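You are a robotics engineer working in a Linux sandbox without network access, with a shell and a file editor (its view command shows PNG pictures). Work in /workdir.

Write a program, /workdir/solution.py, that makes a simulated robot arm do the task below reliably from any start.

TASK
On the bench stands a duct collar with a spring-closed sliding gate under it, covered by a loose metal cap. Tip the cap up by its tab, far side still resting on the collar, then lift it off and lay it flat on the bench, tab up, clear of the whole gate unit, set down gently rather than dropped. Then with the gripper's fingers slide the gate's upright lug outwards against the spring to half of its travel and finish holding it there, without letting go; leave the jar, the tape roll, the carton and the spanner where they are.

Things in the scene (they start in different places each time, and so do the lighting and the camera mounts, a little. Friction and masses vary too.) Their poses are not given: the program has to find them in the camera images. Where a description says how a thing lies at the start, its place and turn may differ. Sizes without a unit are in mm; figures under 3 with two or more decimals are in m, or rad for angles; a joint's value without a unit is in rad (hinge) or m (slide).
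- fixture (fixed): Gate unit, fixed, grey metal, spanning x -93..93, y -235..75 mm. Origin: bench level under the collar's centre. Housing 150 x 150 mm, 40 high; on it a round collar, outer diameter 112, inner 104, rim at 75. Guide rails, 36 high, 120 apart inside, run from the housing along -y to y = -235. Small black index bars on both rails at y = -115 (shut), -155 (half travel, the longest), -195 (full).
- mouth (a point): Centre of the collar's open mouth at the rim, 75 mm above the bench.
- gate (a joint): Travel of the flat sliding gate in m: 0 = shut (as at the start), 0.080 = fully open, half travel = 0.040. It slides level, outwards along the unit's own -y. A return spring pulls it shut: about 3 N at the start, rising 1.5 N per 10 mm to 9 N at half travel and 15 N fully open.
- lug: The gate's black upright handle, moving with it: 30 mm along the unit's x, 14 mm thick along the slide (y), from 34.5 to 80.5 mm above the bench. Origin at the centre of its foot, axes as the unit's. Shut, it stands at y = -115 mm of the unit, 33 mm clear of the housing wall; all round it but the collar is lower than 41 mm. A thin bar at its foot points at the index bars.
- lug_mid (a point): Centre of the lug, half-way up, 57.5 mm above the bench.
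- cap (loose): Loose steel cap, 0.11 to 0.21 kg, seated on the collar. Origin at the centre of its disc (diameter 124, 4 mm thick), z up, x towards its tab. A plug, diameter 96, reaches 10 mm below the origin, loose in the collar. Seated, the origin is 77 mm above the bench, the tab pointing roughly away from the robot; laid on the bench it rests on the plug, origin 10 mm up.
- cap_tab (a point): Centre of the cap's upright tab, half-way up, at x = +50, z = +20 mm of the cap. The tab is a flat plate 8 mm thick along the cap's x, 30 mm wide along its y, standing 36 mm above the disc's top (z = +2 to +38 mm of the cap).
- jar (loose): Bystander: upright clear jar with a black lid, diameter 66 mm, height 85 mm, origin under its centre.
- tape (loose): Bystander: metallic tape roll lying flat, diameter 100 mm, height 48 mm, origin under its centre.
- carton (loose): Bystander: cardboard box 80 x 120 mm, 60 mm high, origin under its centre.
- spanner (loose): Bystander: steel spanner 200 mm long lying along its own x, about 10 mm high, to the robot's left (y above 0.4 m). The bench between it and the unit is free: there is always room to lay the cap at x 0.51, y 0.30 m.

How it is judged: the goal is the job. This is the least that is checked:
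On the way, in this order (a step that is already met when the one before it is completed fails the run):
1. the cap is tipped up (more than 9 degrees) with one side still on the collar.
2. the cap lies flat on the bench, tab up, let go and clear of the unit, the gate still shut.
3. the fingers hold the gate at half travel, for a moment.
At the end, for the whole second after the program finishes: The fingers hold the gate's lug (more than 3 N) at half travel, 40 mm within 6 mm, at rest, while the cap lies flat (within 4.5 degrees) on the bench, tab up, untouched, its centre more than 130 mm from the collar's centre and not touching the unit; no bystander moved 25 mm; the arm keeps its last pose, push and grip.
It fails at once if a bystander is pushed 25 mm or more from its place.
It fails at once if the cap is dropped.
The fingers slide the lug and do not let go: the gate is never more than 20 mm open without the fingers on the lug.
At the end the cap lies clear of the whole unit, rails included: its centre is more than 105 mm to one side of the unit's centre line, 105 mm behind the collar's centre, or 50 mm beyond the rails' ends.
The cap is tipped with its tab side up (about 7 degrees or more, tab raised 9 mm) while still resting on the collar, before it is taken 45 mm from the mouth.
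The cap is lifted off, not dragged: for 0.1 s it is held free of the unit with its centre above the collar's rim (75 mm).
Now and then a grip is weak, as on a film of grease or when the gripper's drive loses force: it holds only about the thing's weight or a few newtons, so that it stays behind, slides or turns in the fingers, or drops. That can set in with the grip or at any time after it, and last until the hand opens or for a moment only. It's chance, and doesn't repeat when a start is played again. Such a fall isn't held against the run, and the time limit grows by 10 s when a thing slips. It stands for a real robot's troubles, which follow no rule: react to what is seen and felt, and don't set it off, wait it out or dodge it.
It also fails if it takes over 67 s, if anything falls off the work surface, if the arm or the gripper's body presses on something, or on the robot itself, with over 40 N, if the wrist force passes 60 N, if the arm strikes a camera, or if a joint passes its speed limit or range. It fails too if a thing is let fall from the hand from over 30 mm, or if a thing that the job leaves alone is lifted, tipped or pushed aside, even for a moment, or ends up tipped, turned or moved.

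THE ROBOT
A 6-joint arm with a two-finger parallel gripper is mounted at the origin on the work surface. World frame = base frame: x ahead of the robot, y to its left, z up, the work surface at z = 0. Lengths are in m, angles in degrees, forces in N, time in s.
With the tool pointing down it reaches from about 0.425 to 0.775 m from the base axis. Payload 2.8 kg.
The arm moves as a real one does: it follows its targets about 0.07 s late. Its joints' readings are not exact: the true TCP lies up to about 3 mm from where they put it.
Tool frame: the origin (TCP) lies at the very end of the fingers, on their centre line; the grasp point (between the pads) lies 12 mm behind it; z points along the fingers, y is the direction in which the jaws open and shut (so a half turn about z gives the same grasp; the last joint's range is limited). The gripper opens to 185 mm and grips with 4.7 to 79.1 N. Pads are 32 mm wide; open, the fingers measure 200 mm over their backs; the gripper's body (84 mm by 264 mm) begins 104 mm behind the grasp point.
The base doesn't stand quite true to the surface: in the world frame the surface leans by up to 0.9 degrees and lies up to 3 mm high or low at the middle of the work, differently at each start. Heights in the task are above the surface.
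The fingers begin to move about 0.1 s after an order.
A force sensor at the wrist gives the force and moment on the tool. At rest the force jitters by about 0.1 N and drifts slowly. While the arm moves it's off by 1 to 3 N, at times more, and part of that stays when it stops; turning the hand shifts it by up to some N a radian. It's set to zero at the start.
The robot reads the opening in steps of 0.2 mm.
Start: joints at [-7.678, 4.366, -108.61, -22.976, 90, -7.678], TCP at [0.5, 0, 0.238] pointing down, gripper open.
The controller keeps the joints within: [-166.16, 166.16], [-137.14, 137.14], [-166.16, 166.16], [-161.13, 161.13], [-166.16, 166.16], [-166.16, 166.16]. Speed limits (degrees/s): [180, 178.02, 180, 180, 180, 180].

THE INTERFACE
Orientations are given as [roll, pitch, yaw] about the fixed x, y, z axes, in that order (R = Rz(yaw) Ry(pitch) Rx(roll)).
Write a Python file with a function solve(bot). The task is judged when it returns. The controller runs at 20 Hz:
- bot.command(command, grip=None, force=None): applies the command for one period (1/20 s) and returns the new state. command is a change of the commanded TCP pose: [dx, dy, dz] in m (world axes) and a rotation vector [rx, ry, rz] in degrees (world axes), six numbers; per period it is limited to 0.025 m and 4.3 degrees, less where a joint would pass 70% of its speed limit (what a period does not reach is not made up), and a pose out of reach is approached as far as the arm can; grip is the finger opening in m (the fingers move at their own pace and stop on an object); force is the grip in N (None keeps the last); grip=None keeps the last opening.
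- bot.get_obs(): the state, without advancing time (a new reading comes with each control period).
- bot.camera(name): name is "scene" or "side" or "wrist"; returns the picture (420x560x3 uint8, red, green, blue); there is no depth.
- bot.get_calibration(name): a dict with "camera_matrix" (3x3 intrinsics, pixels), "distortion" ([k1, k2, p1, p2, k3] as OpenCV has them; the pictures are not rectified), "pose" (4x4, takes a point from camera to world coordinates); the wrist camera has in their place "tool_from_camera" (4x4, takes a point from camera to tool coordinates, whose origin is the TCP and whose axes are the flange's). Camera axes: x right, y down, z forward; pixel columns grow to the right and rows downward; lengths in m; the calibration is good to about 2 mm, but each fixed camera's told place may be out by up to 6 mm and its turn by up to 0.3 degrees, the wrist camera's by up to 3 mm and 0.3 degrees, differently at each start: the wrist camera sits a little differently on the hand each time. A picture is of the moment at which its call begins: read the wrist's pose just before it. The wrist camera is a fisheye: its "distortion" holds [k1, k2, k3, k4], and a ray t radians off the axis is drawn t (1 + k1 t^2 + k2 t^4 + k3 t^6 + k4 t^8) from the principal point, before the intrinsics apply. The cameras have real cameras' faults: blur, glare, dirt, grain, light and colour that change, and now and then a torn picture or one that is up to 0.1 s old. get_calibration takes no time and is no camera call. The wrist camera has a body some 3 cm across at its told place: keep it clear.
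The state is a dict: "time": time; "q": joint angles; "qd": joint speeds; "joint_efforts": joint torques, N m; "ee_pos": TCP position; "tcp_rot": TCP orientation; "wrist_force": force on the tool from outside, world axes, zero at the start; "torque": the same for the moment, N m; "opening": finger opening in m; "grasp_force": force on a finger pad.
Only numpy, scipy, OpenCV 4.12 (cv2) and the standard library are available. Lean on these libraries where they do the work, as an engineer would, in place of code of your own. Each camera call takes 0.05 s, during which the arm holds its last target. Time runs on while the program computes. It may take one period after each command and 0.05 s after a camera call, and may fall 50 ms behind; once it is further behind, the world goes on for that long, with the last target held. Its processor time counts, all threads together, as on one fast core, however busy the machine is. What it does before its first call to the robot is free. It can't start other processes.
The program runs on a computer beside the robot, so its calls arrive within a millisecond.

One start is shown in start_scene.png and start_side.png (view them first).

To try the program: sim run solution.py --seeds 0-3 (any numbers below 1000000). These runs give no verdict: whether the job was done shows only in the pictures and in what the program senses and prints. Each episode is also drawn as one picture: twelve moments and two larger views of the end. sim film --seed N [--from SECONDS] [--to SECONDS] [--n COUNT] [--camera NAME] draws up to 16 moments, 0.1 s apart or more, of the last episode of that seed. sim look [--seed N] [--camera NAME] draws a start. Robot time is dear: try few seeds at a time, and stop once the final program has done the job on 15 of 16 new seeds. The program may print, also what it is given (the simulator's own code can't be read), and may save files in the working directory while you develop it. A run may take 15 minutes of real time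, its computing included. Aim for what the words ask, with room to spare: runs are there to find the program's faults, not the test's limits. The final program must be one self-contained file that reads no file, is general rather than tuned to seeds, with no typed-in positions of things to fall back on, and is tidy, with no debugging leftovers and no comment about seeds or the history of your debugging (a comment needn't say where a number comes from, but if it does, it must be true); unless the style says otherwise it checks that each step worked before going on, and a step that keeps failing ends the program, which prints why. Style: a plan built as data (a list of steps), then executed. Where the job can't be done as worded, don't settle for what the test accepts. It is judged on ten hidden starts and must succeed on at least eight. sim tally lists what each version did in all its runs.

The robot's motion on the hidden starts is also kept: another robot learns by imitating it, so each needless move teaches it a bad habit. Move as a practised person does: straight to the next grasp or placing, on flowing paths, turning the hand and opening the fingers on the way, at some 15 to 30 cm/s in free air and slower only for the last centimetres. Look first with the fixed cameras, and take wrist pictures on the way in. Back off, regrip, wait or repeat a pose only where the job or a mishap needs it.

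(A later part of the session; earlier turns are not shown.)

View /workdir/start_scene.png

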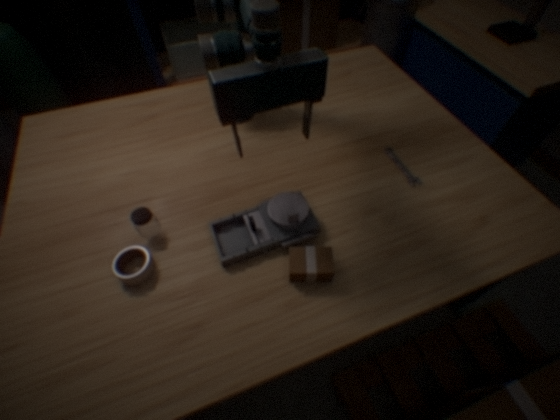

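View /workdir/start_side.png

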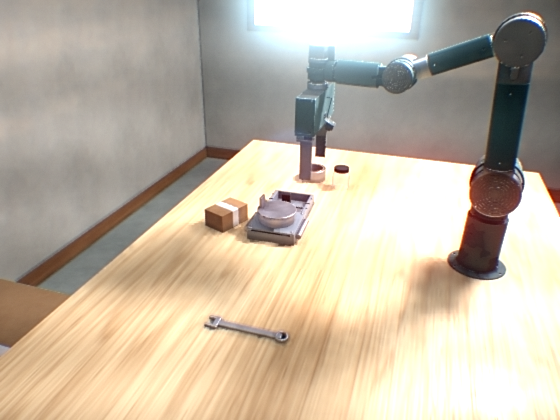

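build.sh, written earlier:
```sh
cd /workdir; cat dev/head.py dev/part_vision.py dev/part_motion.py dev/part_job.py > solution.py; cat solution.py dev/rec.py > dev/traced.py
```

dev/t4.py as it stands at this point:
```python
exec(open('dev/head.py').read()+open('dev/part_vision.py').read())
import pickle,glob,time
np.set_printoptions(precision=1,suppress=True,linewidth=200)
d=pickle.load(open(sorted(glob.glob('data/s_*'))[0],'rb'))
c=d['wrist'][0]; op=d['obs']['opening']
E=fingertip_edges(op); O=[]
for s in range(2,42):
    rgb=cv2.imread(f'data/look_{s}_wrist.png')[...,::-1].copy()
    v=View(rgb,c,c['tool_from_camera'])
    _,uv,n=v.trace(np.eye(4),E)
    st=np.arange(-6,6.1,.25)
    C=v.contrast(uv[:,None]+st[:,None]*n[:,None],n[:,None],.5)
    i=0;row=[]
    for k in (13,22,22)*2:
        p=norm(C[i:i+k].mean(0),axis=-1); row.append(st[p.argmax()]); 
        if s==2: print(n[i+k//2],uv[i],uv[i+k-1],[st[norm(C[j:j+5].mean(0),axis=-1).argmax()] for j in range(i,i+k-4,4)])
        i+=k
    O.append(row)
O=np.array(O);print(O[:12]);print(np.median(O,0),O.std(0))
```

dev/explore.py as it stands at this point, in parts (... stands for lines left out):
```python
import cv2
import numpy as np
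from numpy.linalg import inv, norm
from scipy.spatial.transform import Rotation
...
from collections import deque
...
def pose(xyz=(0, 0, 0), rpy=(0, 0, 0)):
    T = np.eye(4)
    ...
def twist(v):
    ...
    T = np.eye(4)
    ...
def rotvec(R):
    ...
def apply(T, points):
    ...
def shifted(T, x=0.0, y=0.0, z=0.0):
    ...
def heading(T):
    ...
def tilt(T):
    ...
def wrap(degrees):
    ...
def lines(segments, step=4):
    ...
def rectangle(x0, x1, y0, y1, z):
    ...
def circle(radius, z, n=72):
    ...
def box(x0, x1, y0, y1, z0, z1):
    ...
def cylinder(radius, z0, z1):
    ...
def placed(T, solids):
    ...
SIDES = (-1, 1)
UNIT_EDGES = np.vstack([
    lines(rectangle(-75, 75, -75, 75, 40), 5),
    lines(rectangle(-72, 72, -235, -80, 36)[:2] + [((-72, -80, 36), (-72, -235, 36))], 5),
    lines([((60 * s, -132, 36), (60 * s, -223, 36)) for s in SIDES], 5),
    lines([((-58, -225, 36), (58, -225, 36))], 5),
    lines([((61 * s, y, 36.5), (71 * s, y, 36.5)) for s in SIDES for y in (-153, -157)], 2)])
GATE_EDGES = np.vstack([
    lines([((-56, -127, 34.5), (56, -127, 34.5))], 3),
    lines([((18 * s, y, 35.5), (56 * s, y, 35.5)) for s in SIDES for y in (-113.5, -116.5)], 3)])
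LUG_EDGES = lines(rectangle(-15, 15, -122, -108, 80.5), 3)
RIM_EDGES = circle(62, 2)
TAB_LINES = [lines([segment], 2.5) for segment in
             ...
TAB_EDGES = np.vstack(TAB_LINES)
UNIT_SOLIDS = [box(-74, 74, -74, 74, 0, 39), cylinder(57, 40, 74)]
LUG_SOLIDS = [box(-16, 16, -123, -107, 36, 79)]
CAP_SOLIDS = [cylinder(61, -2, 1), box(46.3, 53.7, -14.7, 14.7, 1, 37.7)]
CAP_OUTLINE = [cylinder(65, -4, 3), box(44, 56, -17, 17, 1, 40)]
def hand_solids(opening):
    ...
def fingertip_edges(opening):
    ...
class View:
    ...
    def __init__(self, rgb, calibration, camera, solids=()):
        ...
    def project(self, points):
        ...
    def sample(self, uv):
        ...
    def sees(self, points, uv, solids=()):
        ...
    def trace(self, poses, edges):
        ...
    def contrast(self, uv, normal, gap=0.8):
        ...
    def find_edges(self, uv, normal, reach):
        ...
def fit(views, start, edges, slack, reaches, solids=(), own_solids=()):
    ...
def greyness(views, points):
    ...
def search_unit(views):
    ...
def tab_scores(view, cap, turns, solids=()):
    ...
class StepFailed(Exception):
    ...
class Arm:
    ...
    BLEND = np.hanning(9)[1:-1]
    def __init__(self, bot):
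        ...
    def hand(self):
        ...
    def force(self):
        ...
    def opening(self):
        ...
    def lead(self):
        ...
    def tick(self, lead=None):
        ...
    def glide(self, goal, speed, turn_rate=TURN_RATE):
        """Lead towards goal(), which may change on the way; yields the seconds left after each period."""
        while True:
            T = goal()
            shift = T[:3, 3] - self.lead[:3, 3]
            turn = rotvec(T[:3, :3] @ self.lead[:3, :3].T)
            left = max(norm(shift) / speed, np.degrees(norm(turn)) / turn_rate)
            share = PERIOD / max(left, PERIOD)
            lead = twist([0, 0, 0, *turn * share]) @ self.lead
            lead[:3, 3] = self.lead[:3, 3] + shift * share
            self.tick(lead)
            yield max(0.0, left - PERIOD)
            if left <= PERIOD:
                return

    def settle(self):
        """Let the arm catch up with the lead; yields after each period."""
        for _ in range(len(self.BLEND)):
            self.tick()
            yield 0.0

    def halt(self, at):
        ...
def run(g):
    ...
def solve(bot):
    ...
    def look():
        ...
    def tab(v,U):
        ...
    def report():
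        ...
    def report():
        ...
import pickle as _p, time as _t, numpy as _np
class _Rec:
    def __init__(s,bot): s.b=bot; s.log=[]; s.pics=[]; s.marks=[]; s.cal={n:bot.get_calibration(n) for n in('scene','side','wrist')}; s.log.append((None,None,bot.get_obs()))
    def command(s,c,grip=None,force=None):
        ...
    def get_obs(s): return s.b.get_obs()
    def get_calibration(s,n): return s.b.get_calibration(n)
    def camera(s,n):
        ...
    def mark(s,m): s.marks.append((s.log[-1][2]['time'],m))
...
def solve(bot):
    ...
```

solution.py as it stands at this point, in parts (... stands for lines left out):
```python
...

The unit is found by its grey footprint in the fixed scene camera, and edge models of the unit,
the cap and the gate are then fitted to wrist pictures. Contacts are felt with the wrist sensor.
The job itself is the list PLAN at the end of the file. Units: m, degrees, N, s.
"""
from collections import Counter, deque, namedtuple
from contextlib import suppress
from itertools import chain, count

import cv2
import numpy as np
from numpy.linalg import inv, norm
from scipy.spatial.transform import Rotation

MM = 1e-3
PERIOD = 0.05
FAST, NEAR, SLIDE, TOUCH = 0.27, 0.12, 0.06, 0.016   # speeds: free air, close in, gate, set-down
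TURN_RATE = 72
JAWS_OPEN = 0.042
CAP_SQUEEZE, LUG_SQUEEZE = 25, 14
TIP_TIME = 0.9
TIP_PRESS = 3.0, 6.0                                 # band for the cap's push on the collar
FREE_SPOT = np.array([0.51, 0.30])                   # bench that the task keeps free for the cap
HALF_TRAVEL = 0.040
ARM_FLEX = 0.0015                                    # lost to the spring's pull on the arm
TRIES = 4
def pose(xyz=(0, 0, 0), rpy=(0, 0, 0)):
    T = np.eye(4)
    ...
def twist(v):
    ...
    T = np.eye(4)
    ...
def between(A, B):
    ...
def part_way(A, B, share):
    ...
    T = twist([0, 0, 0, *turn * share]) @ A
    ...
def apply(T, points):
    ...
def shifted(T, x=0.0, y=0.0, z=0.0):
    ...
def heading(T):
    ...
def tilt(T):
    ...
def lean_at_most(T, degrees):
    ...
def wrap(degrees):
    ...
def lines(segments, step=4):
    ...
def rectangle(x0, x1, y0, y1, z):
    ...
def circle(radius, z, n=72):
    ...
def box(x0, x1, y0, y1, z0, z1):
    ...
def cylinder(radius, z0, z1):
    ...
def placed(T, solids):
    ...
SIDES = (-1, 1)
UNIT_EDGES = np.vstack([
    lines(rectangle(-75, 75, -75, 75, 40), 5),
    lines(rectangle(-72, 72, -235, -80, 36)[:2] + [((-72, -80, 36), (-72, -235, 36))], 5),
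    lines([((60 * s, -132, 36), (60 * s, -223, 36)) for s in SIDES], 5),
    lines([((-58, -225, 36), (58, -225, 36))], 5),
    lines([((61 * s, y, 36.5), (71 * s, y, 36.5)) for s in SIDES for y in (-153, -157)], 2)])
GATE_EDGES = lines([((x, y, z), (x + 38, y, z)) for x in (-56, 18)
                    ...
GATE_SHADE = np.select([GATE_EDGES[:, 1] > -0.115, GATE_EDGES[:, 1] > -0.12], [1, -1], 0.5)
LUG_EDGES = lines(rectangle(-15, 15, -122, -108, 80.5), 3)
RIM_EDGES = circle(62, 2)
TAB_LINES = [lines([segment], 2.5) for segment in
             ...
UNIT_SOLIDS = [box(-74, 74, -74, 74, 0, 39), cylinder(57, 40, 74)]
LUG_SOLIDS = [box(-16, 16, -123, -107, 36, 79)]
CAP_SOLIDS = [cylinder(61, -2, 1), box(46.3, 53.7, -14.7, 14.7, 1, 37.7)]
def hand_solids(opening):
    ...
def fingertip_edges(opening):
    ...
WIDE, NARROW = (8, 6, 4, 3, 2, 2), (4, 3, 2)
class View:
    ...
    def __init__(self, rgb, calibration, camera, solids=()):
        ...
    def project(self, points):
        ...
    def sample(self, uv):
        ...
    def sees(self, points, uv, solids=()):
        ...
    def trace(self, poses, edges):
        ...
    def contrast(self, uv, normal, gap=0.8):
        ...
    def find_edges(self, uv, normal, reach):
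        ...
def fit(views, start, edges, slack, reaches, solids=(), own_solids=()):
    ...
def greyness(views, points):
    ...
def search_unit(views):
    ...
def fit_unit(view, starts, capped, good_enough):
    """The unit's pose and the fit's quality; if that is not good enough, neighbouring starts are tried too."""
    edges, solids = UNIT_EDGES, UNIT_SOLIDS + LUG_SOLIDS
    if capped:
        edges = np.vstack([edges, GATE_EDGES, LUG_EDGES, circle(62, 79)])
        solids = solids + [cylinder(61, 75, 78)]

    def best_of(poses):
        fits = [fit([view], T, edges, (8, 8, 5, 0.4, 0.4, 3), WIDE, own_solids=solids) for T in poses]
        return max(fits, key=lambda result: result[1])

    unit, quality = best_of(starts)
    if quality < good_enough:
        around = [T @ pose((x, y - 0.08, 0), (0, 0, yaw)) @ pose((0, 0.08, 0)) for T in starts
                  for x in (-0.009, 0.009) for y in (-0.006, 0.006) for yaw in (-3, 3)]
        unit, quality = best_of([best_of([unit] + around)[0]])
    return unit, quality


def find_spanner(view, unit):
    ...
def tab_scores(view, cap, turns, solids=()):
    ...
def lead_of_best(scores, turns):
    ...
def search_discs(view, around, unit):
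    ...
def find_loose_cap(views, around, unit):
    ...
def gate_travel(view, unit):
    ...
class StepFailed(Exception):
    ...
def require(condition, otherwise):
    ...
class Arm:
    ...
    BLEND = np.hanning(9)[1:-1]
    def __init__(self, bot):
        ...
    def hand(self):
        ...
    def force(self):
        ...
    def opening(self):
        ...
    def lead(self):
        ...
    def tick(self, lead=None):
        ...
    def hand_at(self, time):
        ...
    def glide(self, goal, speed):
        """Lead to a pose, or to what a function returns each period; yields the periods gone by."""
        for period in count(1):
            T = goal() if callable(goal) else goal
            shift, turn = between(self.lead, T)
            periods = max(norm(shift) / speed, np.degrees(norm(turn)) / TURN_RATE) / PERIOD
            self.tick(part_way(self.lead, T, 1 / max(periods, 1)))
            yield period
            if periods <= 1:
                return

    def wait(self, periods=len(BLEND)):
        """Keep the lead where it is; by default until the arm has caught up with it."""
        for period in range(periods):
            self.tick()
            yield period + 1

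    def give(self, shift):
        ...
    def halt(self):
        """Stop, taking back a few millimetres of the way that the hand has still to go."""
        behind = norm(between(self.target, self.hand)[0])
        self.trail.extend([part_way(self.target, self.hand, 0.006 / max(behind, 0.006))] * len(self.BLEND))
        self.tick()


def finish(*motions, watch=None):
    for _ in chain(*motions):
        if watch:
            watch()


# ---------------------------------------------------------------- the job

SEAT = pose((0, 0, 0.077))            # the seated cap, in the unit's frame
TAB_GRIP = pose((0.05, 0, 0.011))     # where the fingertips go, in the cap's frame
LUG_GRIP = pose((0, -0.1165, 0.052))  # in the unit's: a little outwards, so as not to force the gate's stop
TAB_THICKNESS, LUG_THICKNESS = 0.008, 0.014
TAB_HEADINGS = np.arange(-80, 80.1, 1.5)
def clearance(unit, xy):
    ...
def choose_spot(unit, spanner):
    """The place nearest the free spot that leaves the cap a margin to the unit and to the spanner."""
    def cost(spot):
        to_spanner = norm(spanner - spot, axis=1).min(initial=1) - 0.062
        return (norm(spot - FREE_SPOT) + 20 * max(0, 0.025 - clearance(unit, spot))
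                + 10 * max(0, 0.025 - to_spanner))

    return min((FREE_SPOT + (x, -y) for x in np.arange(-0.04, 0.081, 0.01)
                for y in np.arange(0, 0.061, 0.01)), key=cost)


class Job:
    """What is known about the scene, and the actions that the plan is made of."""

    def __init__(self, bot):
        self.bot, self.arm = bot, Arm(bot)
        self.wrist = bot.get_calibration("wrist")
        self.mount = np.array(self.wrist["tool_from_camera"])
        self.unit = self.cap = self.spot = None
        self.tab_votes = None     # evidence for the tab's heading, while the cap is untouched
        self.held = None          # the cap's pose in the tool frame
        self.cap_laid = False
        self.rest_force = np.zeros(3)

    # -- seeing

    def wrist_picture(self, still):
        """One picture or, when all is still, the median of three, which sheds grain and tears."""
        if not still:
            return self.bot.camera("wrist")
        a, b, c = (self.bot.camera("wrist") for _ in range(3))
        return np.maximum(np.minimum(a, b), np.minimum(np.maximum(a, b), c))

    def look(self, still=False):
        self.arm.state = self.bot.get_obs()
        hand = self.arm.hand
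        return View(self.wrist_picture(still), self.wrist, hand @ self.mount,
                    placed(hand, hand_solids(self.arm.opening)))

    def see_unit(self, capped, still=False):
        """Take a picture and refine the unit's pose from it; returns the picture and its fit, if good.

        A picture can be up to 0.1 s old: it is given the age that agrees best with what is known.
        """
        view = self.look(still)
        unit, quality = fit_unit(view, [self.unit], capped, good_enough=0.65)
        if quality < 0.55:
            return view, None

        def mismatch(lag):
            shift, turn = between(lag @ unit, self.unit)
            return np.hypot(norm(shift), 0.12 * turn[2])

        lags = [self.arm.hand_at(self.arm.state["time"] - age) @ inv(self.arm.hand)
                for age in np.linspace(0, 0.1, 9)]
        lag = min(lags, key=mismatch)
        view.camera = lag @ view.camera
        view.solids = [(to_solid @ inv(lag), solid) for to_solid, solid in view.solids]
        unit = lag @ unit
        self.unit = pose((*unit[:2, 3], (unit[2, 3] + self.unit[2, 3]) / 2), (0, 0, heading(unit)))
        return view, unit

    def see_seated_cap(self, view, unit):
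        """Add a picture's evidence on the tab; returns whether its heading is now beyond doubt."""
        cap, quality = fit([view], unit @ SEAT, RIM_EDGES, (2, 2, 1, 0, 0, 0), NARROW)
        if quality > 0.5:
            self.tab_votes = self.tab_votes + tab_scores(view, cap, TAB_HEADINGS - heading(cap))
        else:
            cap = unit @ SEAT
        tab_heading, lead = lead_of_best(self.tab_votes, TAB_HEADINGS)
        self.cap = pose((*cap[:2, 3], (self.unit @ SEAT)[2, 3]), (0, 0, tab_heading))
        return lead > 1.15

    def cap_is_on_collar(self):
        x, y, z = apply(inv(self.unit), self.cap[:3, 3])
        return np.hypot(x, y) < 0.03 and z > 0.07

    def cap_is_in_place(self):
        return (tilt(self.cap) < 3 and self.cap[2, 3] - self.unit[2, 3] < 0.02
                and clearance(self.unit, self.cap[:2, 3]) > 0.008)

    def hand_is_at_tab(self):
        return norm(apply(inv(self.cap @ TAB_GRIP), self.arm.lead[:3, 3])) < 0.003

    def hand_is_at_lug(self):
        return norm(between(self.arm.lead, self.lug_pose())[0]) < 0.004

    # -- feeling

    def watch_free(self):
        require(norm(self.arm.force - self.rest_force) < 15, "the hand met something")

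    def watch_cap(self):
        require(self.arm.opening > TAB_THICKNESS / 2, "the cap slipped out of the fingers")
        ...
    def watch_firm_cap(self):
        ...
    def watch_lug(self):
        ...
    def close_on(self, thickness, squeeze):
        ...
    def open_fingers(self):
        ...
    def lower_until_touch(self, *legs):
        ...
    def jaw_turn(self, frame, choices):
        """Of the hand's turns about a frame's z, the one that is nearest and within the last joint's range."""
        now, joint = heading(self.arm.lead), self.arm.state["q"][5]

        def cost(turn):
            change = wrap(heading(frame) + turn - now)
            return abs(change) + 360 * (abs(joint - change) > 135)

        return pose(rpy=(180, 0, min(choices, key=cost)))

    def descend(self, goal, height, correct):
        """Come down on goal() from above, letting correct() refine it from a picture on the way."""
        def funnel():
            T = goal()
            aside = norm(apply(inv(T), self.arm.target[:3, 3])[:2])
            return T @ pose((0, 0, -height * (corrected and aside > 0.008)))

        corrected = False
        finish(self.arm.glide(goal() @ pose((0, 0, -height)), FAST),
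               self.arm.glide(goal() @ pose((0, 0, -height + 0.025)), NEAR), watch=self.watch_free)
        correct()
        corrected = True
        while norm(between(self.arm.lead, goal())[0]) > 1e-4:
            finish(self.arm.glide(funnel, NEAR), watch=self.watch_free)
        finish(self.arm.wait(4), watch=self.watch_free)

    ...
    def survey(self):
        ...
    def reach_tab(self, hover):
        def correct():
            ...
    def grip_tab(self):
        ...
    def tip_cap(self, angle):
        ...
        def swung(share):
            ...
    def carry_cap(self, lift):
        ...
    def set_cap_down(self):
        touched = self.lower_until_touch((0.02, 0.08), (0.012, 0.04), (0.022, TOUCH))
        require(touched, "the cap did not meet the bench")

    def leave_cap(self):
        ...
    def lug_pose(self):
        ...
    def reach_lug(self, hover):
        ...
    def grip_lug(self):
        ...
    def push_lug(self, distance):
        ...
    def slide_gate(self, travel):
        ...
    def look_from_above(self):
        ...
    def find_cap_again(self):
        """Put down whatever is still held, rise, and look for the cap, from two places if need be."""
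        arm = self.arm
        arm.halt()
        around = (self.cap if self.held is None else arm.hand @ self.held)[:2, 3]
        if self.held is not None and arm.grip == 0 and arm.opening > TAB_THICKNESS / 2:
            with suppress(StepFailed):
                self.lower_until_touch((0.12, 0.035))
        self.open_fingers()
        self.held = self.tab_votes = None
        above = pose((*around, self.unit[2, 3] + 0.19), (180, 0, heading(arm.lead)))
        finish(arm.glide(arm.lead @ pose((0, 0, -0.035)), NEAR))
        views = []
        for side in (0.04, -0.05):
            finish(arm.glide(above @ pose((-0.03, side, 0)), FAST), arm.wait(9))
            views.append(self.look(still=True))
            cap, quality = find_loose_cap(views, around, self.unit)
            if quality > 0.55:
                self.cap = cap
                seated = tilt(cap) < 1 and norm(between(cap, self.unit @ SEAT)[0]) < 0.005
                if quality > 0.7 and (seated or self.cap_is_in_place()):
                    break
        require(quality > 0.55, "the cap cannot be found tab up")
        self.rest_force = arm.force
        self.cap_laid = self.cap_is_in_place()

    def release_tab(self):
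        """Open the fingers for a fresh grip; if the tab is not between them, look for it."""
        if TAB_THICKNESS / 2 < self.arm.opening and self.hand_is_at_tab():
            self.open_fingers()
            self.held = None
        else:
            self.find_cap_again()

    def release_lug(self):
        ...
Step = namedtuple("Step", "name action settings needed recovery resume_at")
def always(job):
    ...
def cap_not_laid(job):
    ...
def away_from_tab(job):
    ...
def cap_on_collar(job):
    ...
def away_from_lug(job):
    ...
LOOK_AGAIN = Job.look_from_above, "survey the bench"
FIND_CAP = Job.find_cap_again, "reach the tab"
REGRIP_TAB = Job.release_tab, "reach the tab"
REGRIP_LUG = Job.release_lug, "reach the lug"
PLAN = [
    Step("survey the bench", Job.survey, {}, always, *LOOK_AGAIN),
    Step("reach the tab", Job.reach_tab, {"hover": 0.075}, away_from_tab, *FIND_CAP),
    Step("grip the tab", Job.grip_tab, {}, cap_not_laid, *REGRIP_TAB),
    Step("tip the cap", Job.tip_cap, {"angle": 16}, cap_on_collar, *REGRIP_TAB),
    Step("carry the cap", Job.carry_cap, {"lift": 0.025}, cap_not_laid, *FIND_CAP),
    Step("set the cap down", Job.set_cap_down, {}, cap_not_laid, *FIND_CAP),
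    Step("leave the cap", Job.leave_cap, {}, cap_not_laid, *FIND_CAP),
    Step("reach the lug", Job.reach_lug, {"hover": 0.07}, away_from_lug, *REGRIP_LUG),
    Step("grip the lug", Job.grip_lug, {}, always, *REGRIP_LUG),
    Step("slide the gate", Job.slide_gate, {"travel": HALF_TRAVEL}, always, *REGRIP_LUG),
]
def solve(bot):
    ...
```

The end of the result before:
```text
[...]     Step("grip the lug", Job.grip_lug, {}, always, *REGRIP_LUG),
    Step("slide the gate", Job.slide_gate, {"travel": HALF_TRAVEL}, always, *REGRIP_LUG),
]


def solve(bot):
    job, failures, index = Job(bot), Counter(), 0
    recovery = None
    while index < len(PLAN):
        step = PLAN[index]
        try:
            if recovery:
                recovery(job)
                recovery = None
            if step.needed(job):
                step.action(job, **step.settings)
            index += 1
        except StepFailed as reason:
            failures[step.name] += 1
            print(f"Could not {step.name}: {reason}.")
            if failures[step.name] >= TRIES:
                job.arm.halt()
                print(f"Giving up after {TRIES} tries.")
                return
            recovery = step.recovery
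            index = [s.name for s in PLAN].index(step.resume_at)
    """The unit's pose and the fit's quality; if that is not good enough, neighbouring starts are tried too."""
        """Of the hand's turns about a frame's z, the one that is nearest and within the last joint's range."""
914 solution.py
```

```bash
cd /workdir; python3 - <<'E'
exec(open('dev/ed.py').read())
edit('dev/head.py','import chain, count','import chain')
edit('dev/part_vision.py',"if that is not good enough, neighbouring starts are tried too.","if that falls short, nearby starts are tried too.")
edit('dev/part_motion.py','yields the periods gone by','yields after each period','for period in count(1):','while True:','yield period\n','yield\n',
'for period in range(periods):','for _ in range(periods):','yield period + 1','yield',
'def finish(*motions, watch=None):\n','def finish(*motions, watch=None):\n    """Run motions to their end, calling watch() after each period."""\n')
edit('dev/part_job.py',
"the one that is nearest and within the last joint's range","the nearest one within the last joint's range",
'''        def funnel():
''','''        def funnel():   # stay high for as long as the hand is off to one side
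''',
'(corrected and aside > 0.008)','(aside > 0.008)','        corrected = False\n','','        corrected = True\n','',
'(0.022, TOUCH)','(0.026, TOUCH)',
'''        around = (self.cap if self.held is None else arm.hand @ self.held)[:2, 3]
        if self.held is not None and arm.grip == 0 and arm.opening > TAB_THICKNESS / 2:
            with suppress(StepFailed):
                self.lower_until_touch((0.12, 0.035))
''','''        if self.held is not None and arm.grip == 0:
            self.cap = arm.hand @ self.held
            if arm.opening > TAB_THICKNESS / 2:
                with suppress(StepFailed):
                    self.lower_until_touch((0.12, 0.035))
        around = self.cap[:2, 3]
''',
'''        if TAB_THICKNESS / 2 < self.arm.opening and self.hand_is_at_tab():''','''        on_tab = self.arm.grip > 0 or abs(self.arm.opening - TAB_THICKNESS) < 0.004
        if on_tab and self.hand_is_at_tab():''',
"# -- feeling\n","# -- feeling and handling\n")
E
sh dev/build.sh; python3 -m pyflakes solution.py; sim run solution.py --seeds 200-207
```

```text
seed 200: ran (12.72 s, 0.12 s of it while the program computed)
  peaks (forces smoothed over 0.04 s; joint_speed as a share of its limit): {'wrist_N': 19.81, 'joint_speed': 0.45}
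  printed:
    Holding the gate at 40.5 mm.
seed 201: ran (13.68 s, 0.13 s of it while the program computed)
  peaks (forces smoothed over 0.04 s; joint_speed as a share of its limit): {'wrist_N': 13.63, 'joint_speed': 0.44}
  printed:
    Holding the gate at 37.5 mm.
seed 202: ran (13.52 s, 0.12 s of it while the program computed)
  peaks (forces smoothed over 0.04 s; joint_speed as a share of its limit): {'wrist_N': 10.35, 'joint_speed': 0.48}
  printed:
    Holding the gate at 41.5 mm.
seed 203: ran (13.49 s, 0.14 s of it while the program computed)
  peaks (forces smoothed over 0.04 s; joint_speed as a share of its limit): {'wrist_N': 26.78, 'joint_speed': 0.4}
  printed:
    Holding the gate at 39.0 mm.
seed 204: ran (11.76 s, 0.26 s of it while the program computed)
  peaks (forces smoothed over 0.04 s; joint_speed as a share of its limit): {'wrist_N': 20.78, 'joint_speed': 0.47}
  printed:
    Holding the gate at 39.5 mm.
seed 205: ran (12.92 s, 0.22 s of it while the program computed)
  peaks (forces smoothed over 0.04 s; joint_speed as a share of its limit): {'wrist_N': 13.61, 'joint_speed': 0.46}
  printed:
    Holding the gate at 40.5 mm.
seed 206: ran (13.42 s, 0.12 s of it while the program computed)
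  peaks (forces smoothed over 0.04 s; joint_speed as a share of its limit): {'wrist_N': 22.15, 'joint_speed': 0.42}
  printed:
    Holding the gate at 39.0 mm.
seed 207: ran (12.68 s, 0.13 s of it while the program computed)
  peaks (forces smoothed over 0.04 s; joint_speed as a share of its limit): {'wrist_N': 10.0, 'joint_speed': 0.45}
  printed:
    Holding the gate at 41.0 mm.
seed 200 drawn, picture: /workdir/pics/film_47_200.png
seed 201 drawn, picture: /workdir/pics/film_47_201.png
seed 202 drawn, picture: /workdir/pics/film_47_202.png
seed 203 drawn, picture: /workdir/pics/film_47_203.png
seed 204 drawn, picture: /workdir/pics/film_47_204.png
seed 205 drawn, picture: /workdir/pics/film_47_205.png
seed 206 drawn, picture: /workdir/pics/film_47_206.png
seed 207 drawn, picture: /workdir/pics/film_47_207.png
8 run
```

```bash
cd /workdir; sim run solution.py --seeds 208-215 | grep -v "drawn\|printed"; python3 -c "
import cv2,glob,numpy as np
for n,r in enumerate((range(200,208),range(208,216))):
    im=[cv2.imread(glob.glob(f'pics/film_*_{s}.png')[0])[675:] for s in r]
    im=[cv2.resize(i,None,fx=.8,fy=.8,interpolation=cv2.INTER_AREA) for i in im]
    cv2.imwrite(f'pics/end{n}.png',np.vstack([np.hstack(im[i:i+2]) for i in range(0,8,2)]))
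"; sim film --seed 210 --from 2.4 --to 4.8 --n 12 --camera side
```

View /workdir/pics/end0.png

View /workdir/pics/end1.png

```text
seed 208: ran (12.25 s, 0.15 s of it while the program computed)
  peaks (forces smoothed over 0.04 s; joint_speed as a share of its limit): {'wrist_N': 10.18, 'joint_speed': 0.49}
    Holding the gate at 40.0 mm.
seed 209: ran (12.5 s, 0.15 s of it while the program computed)
  peaks (forces smoothed over 0.04 s; joint_speed as a share of its limit): {'wrist_N': 20.74, 'joint_speed': 0.47}
    Holding the gate at 40.5 mm.
seed 210: stopped at 7.52 s: the force at the wrist passed 60 N (7.52 s, 0.42 s of it while the program computed)
  peaks (forces smoothed over 0.04 s; joint_speed as a share of its limit): {'wrist_N': 66.03, 'joint_speed': 0.7}
    Could not carry the cap: the grip has gone weak.
    Could not reach the tab: the hand met something.
seed 211: ran (14.17 s, 0.28 s of it while the program computed)
  peaks (forces smoothed over 0.04 s; joint_speed as a share of its limit): {'wrist_N': 9.02, 'joint_speed': 0.38}
    Holding the gate at 39.5 mm.
seed 212: ran (13.12 s, 0.12 s of it while the program computed)
  peaks (forces smoothed over 0.04 s; joint_speed as a share of its limit): {'wrist_N': 20.04, 'joint_speed': 0.43}
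    Holding the gate at 39.0 mm.
seed 213: ran (12.97 s, 0.28 s of it while the program computed)
  peaks (forces smoothed over 0.04 s; joint_speed as a share of its limit): {'wrist_N': 20.1, 'joint_speed': 0.4}
    Holding the gate at 39.5 mm.
seed 214: ran (12.63 s, 0.13 s of it while the program computed)
  peaks (forces smoothed over 0.04 s; joint_speed as a share of its limit): {'wrist_N': 9.16, 'joint_speed': 0.45}
    Holding the gate at 39.0 mm.
seed 215: ran (12.89 s, 0.14 s of it while the program computed)
  peaks (forces smoothed over 0.04 s; joint_speed as a share of its limit): {'wrist_N': 10.88, 'joint_speed': 0.44}
    Holding the gate at 39.5 mm.
8 run
picture: /workdir/pics/part_2_210.png
```

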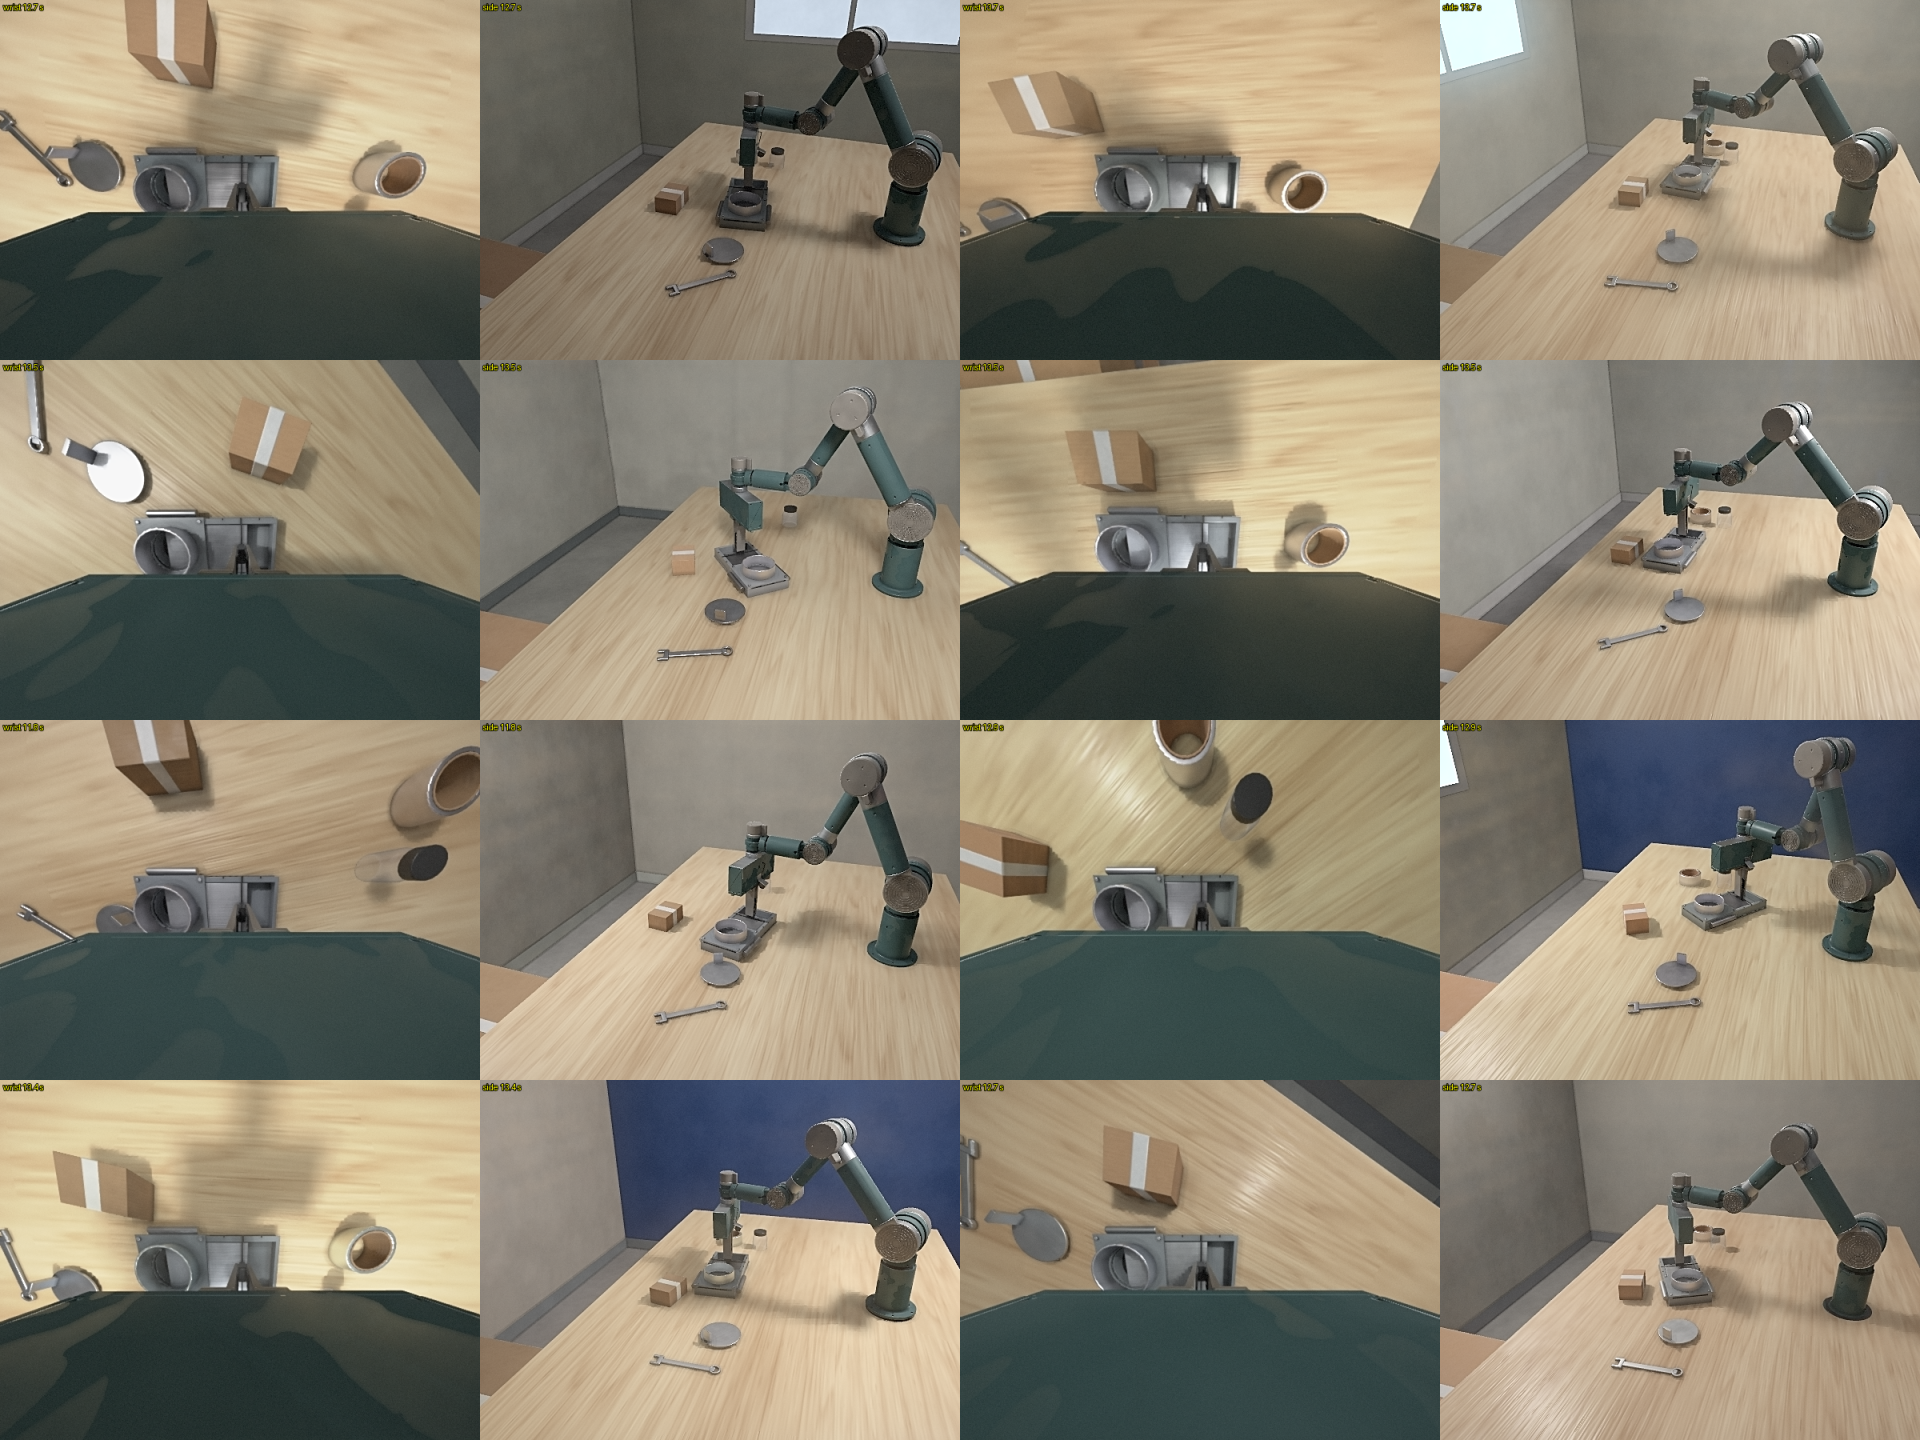

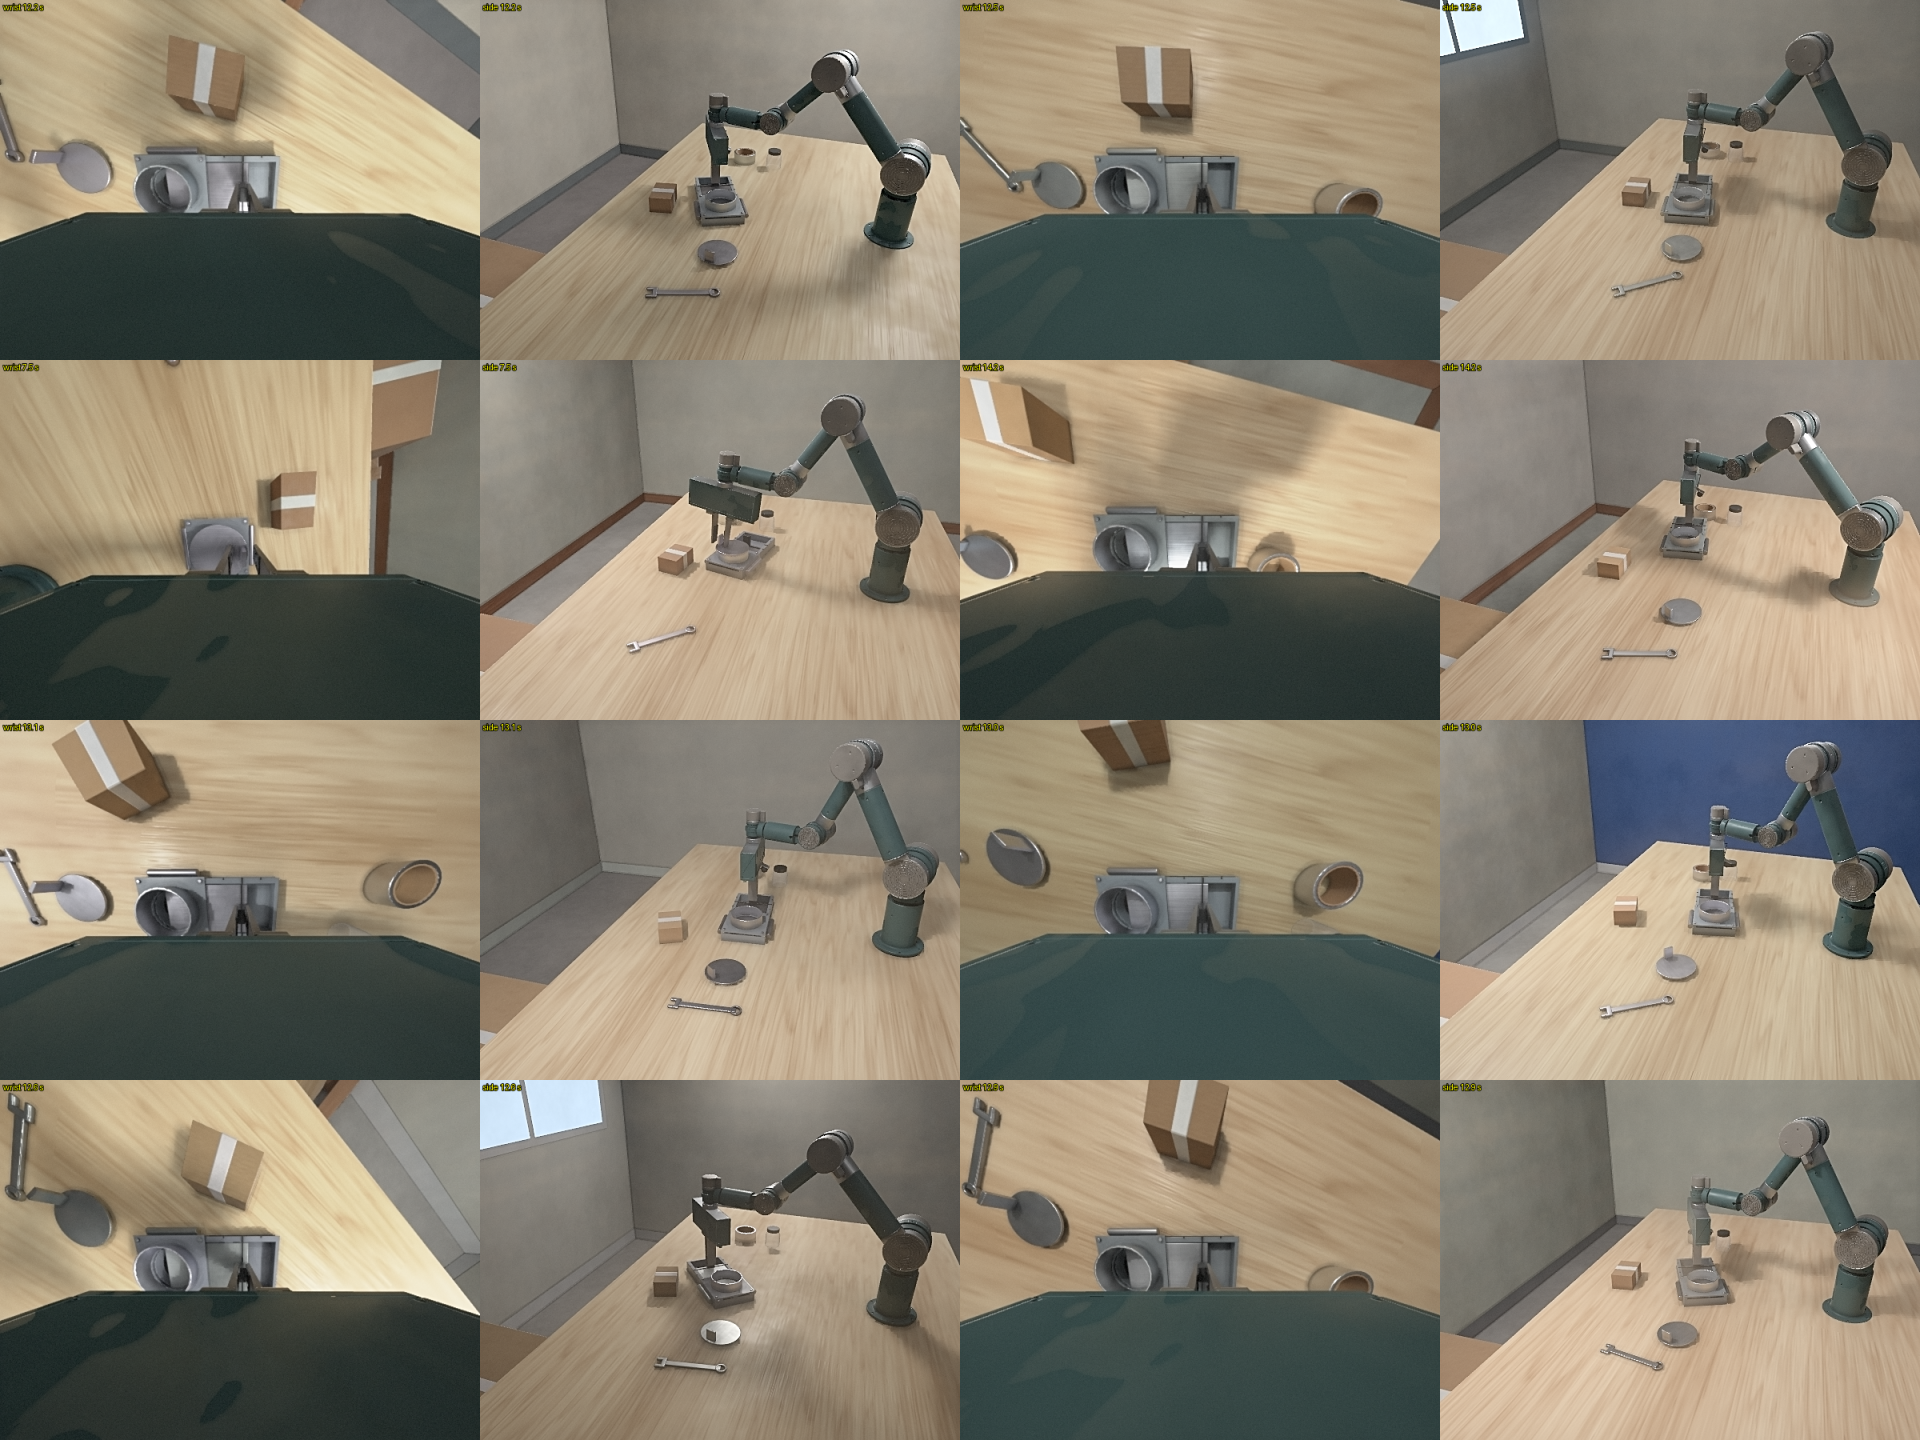

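```bash
cd /workdir; sim film --seed 210 --from 3.8 --to 7.5 --n 16 --camera side;  sim film --seed 210 --from 3.8 --to 7.5 --n 16 --camera wrist
```

View /workdir/pics/part_3_210.png

View /workdir/pics/part_4_210.png

```text
picture: /workdir/pics/part_3_210.png
picture: /workdir/pics/part_4_210.png
```

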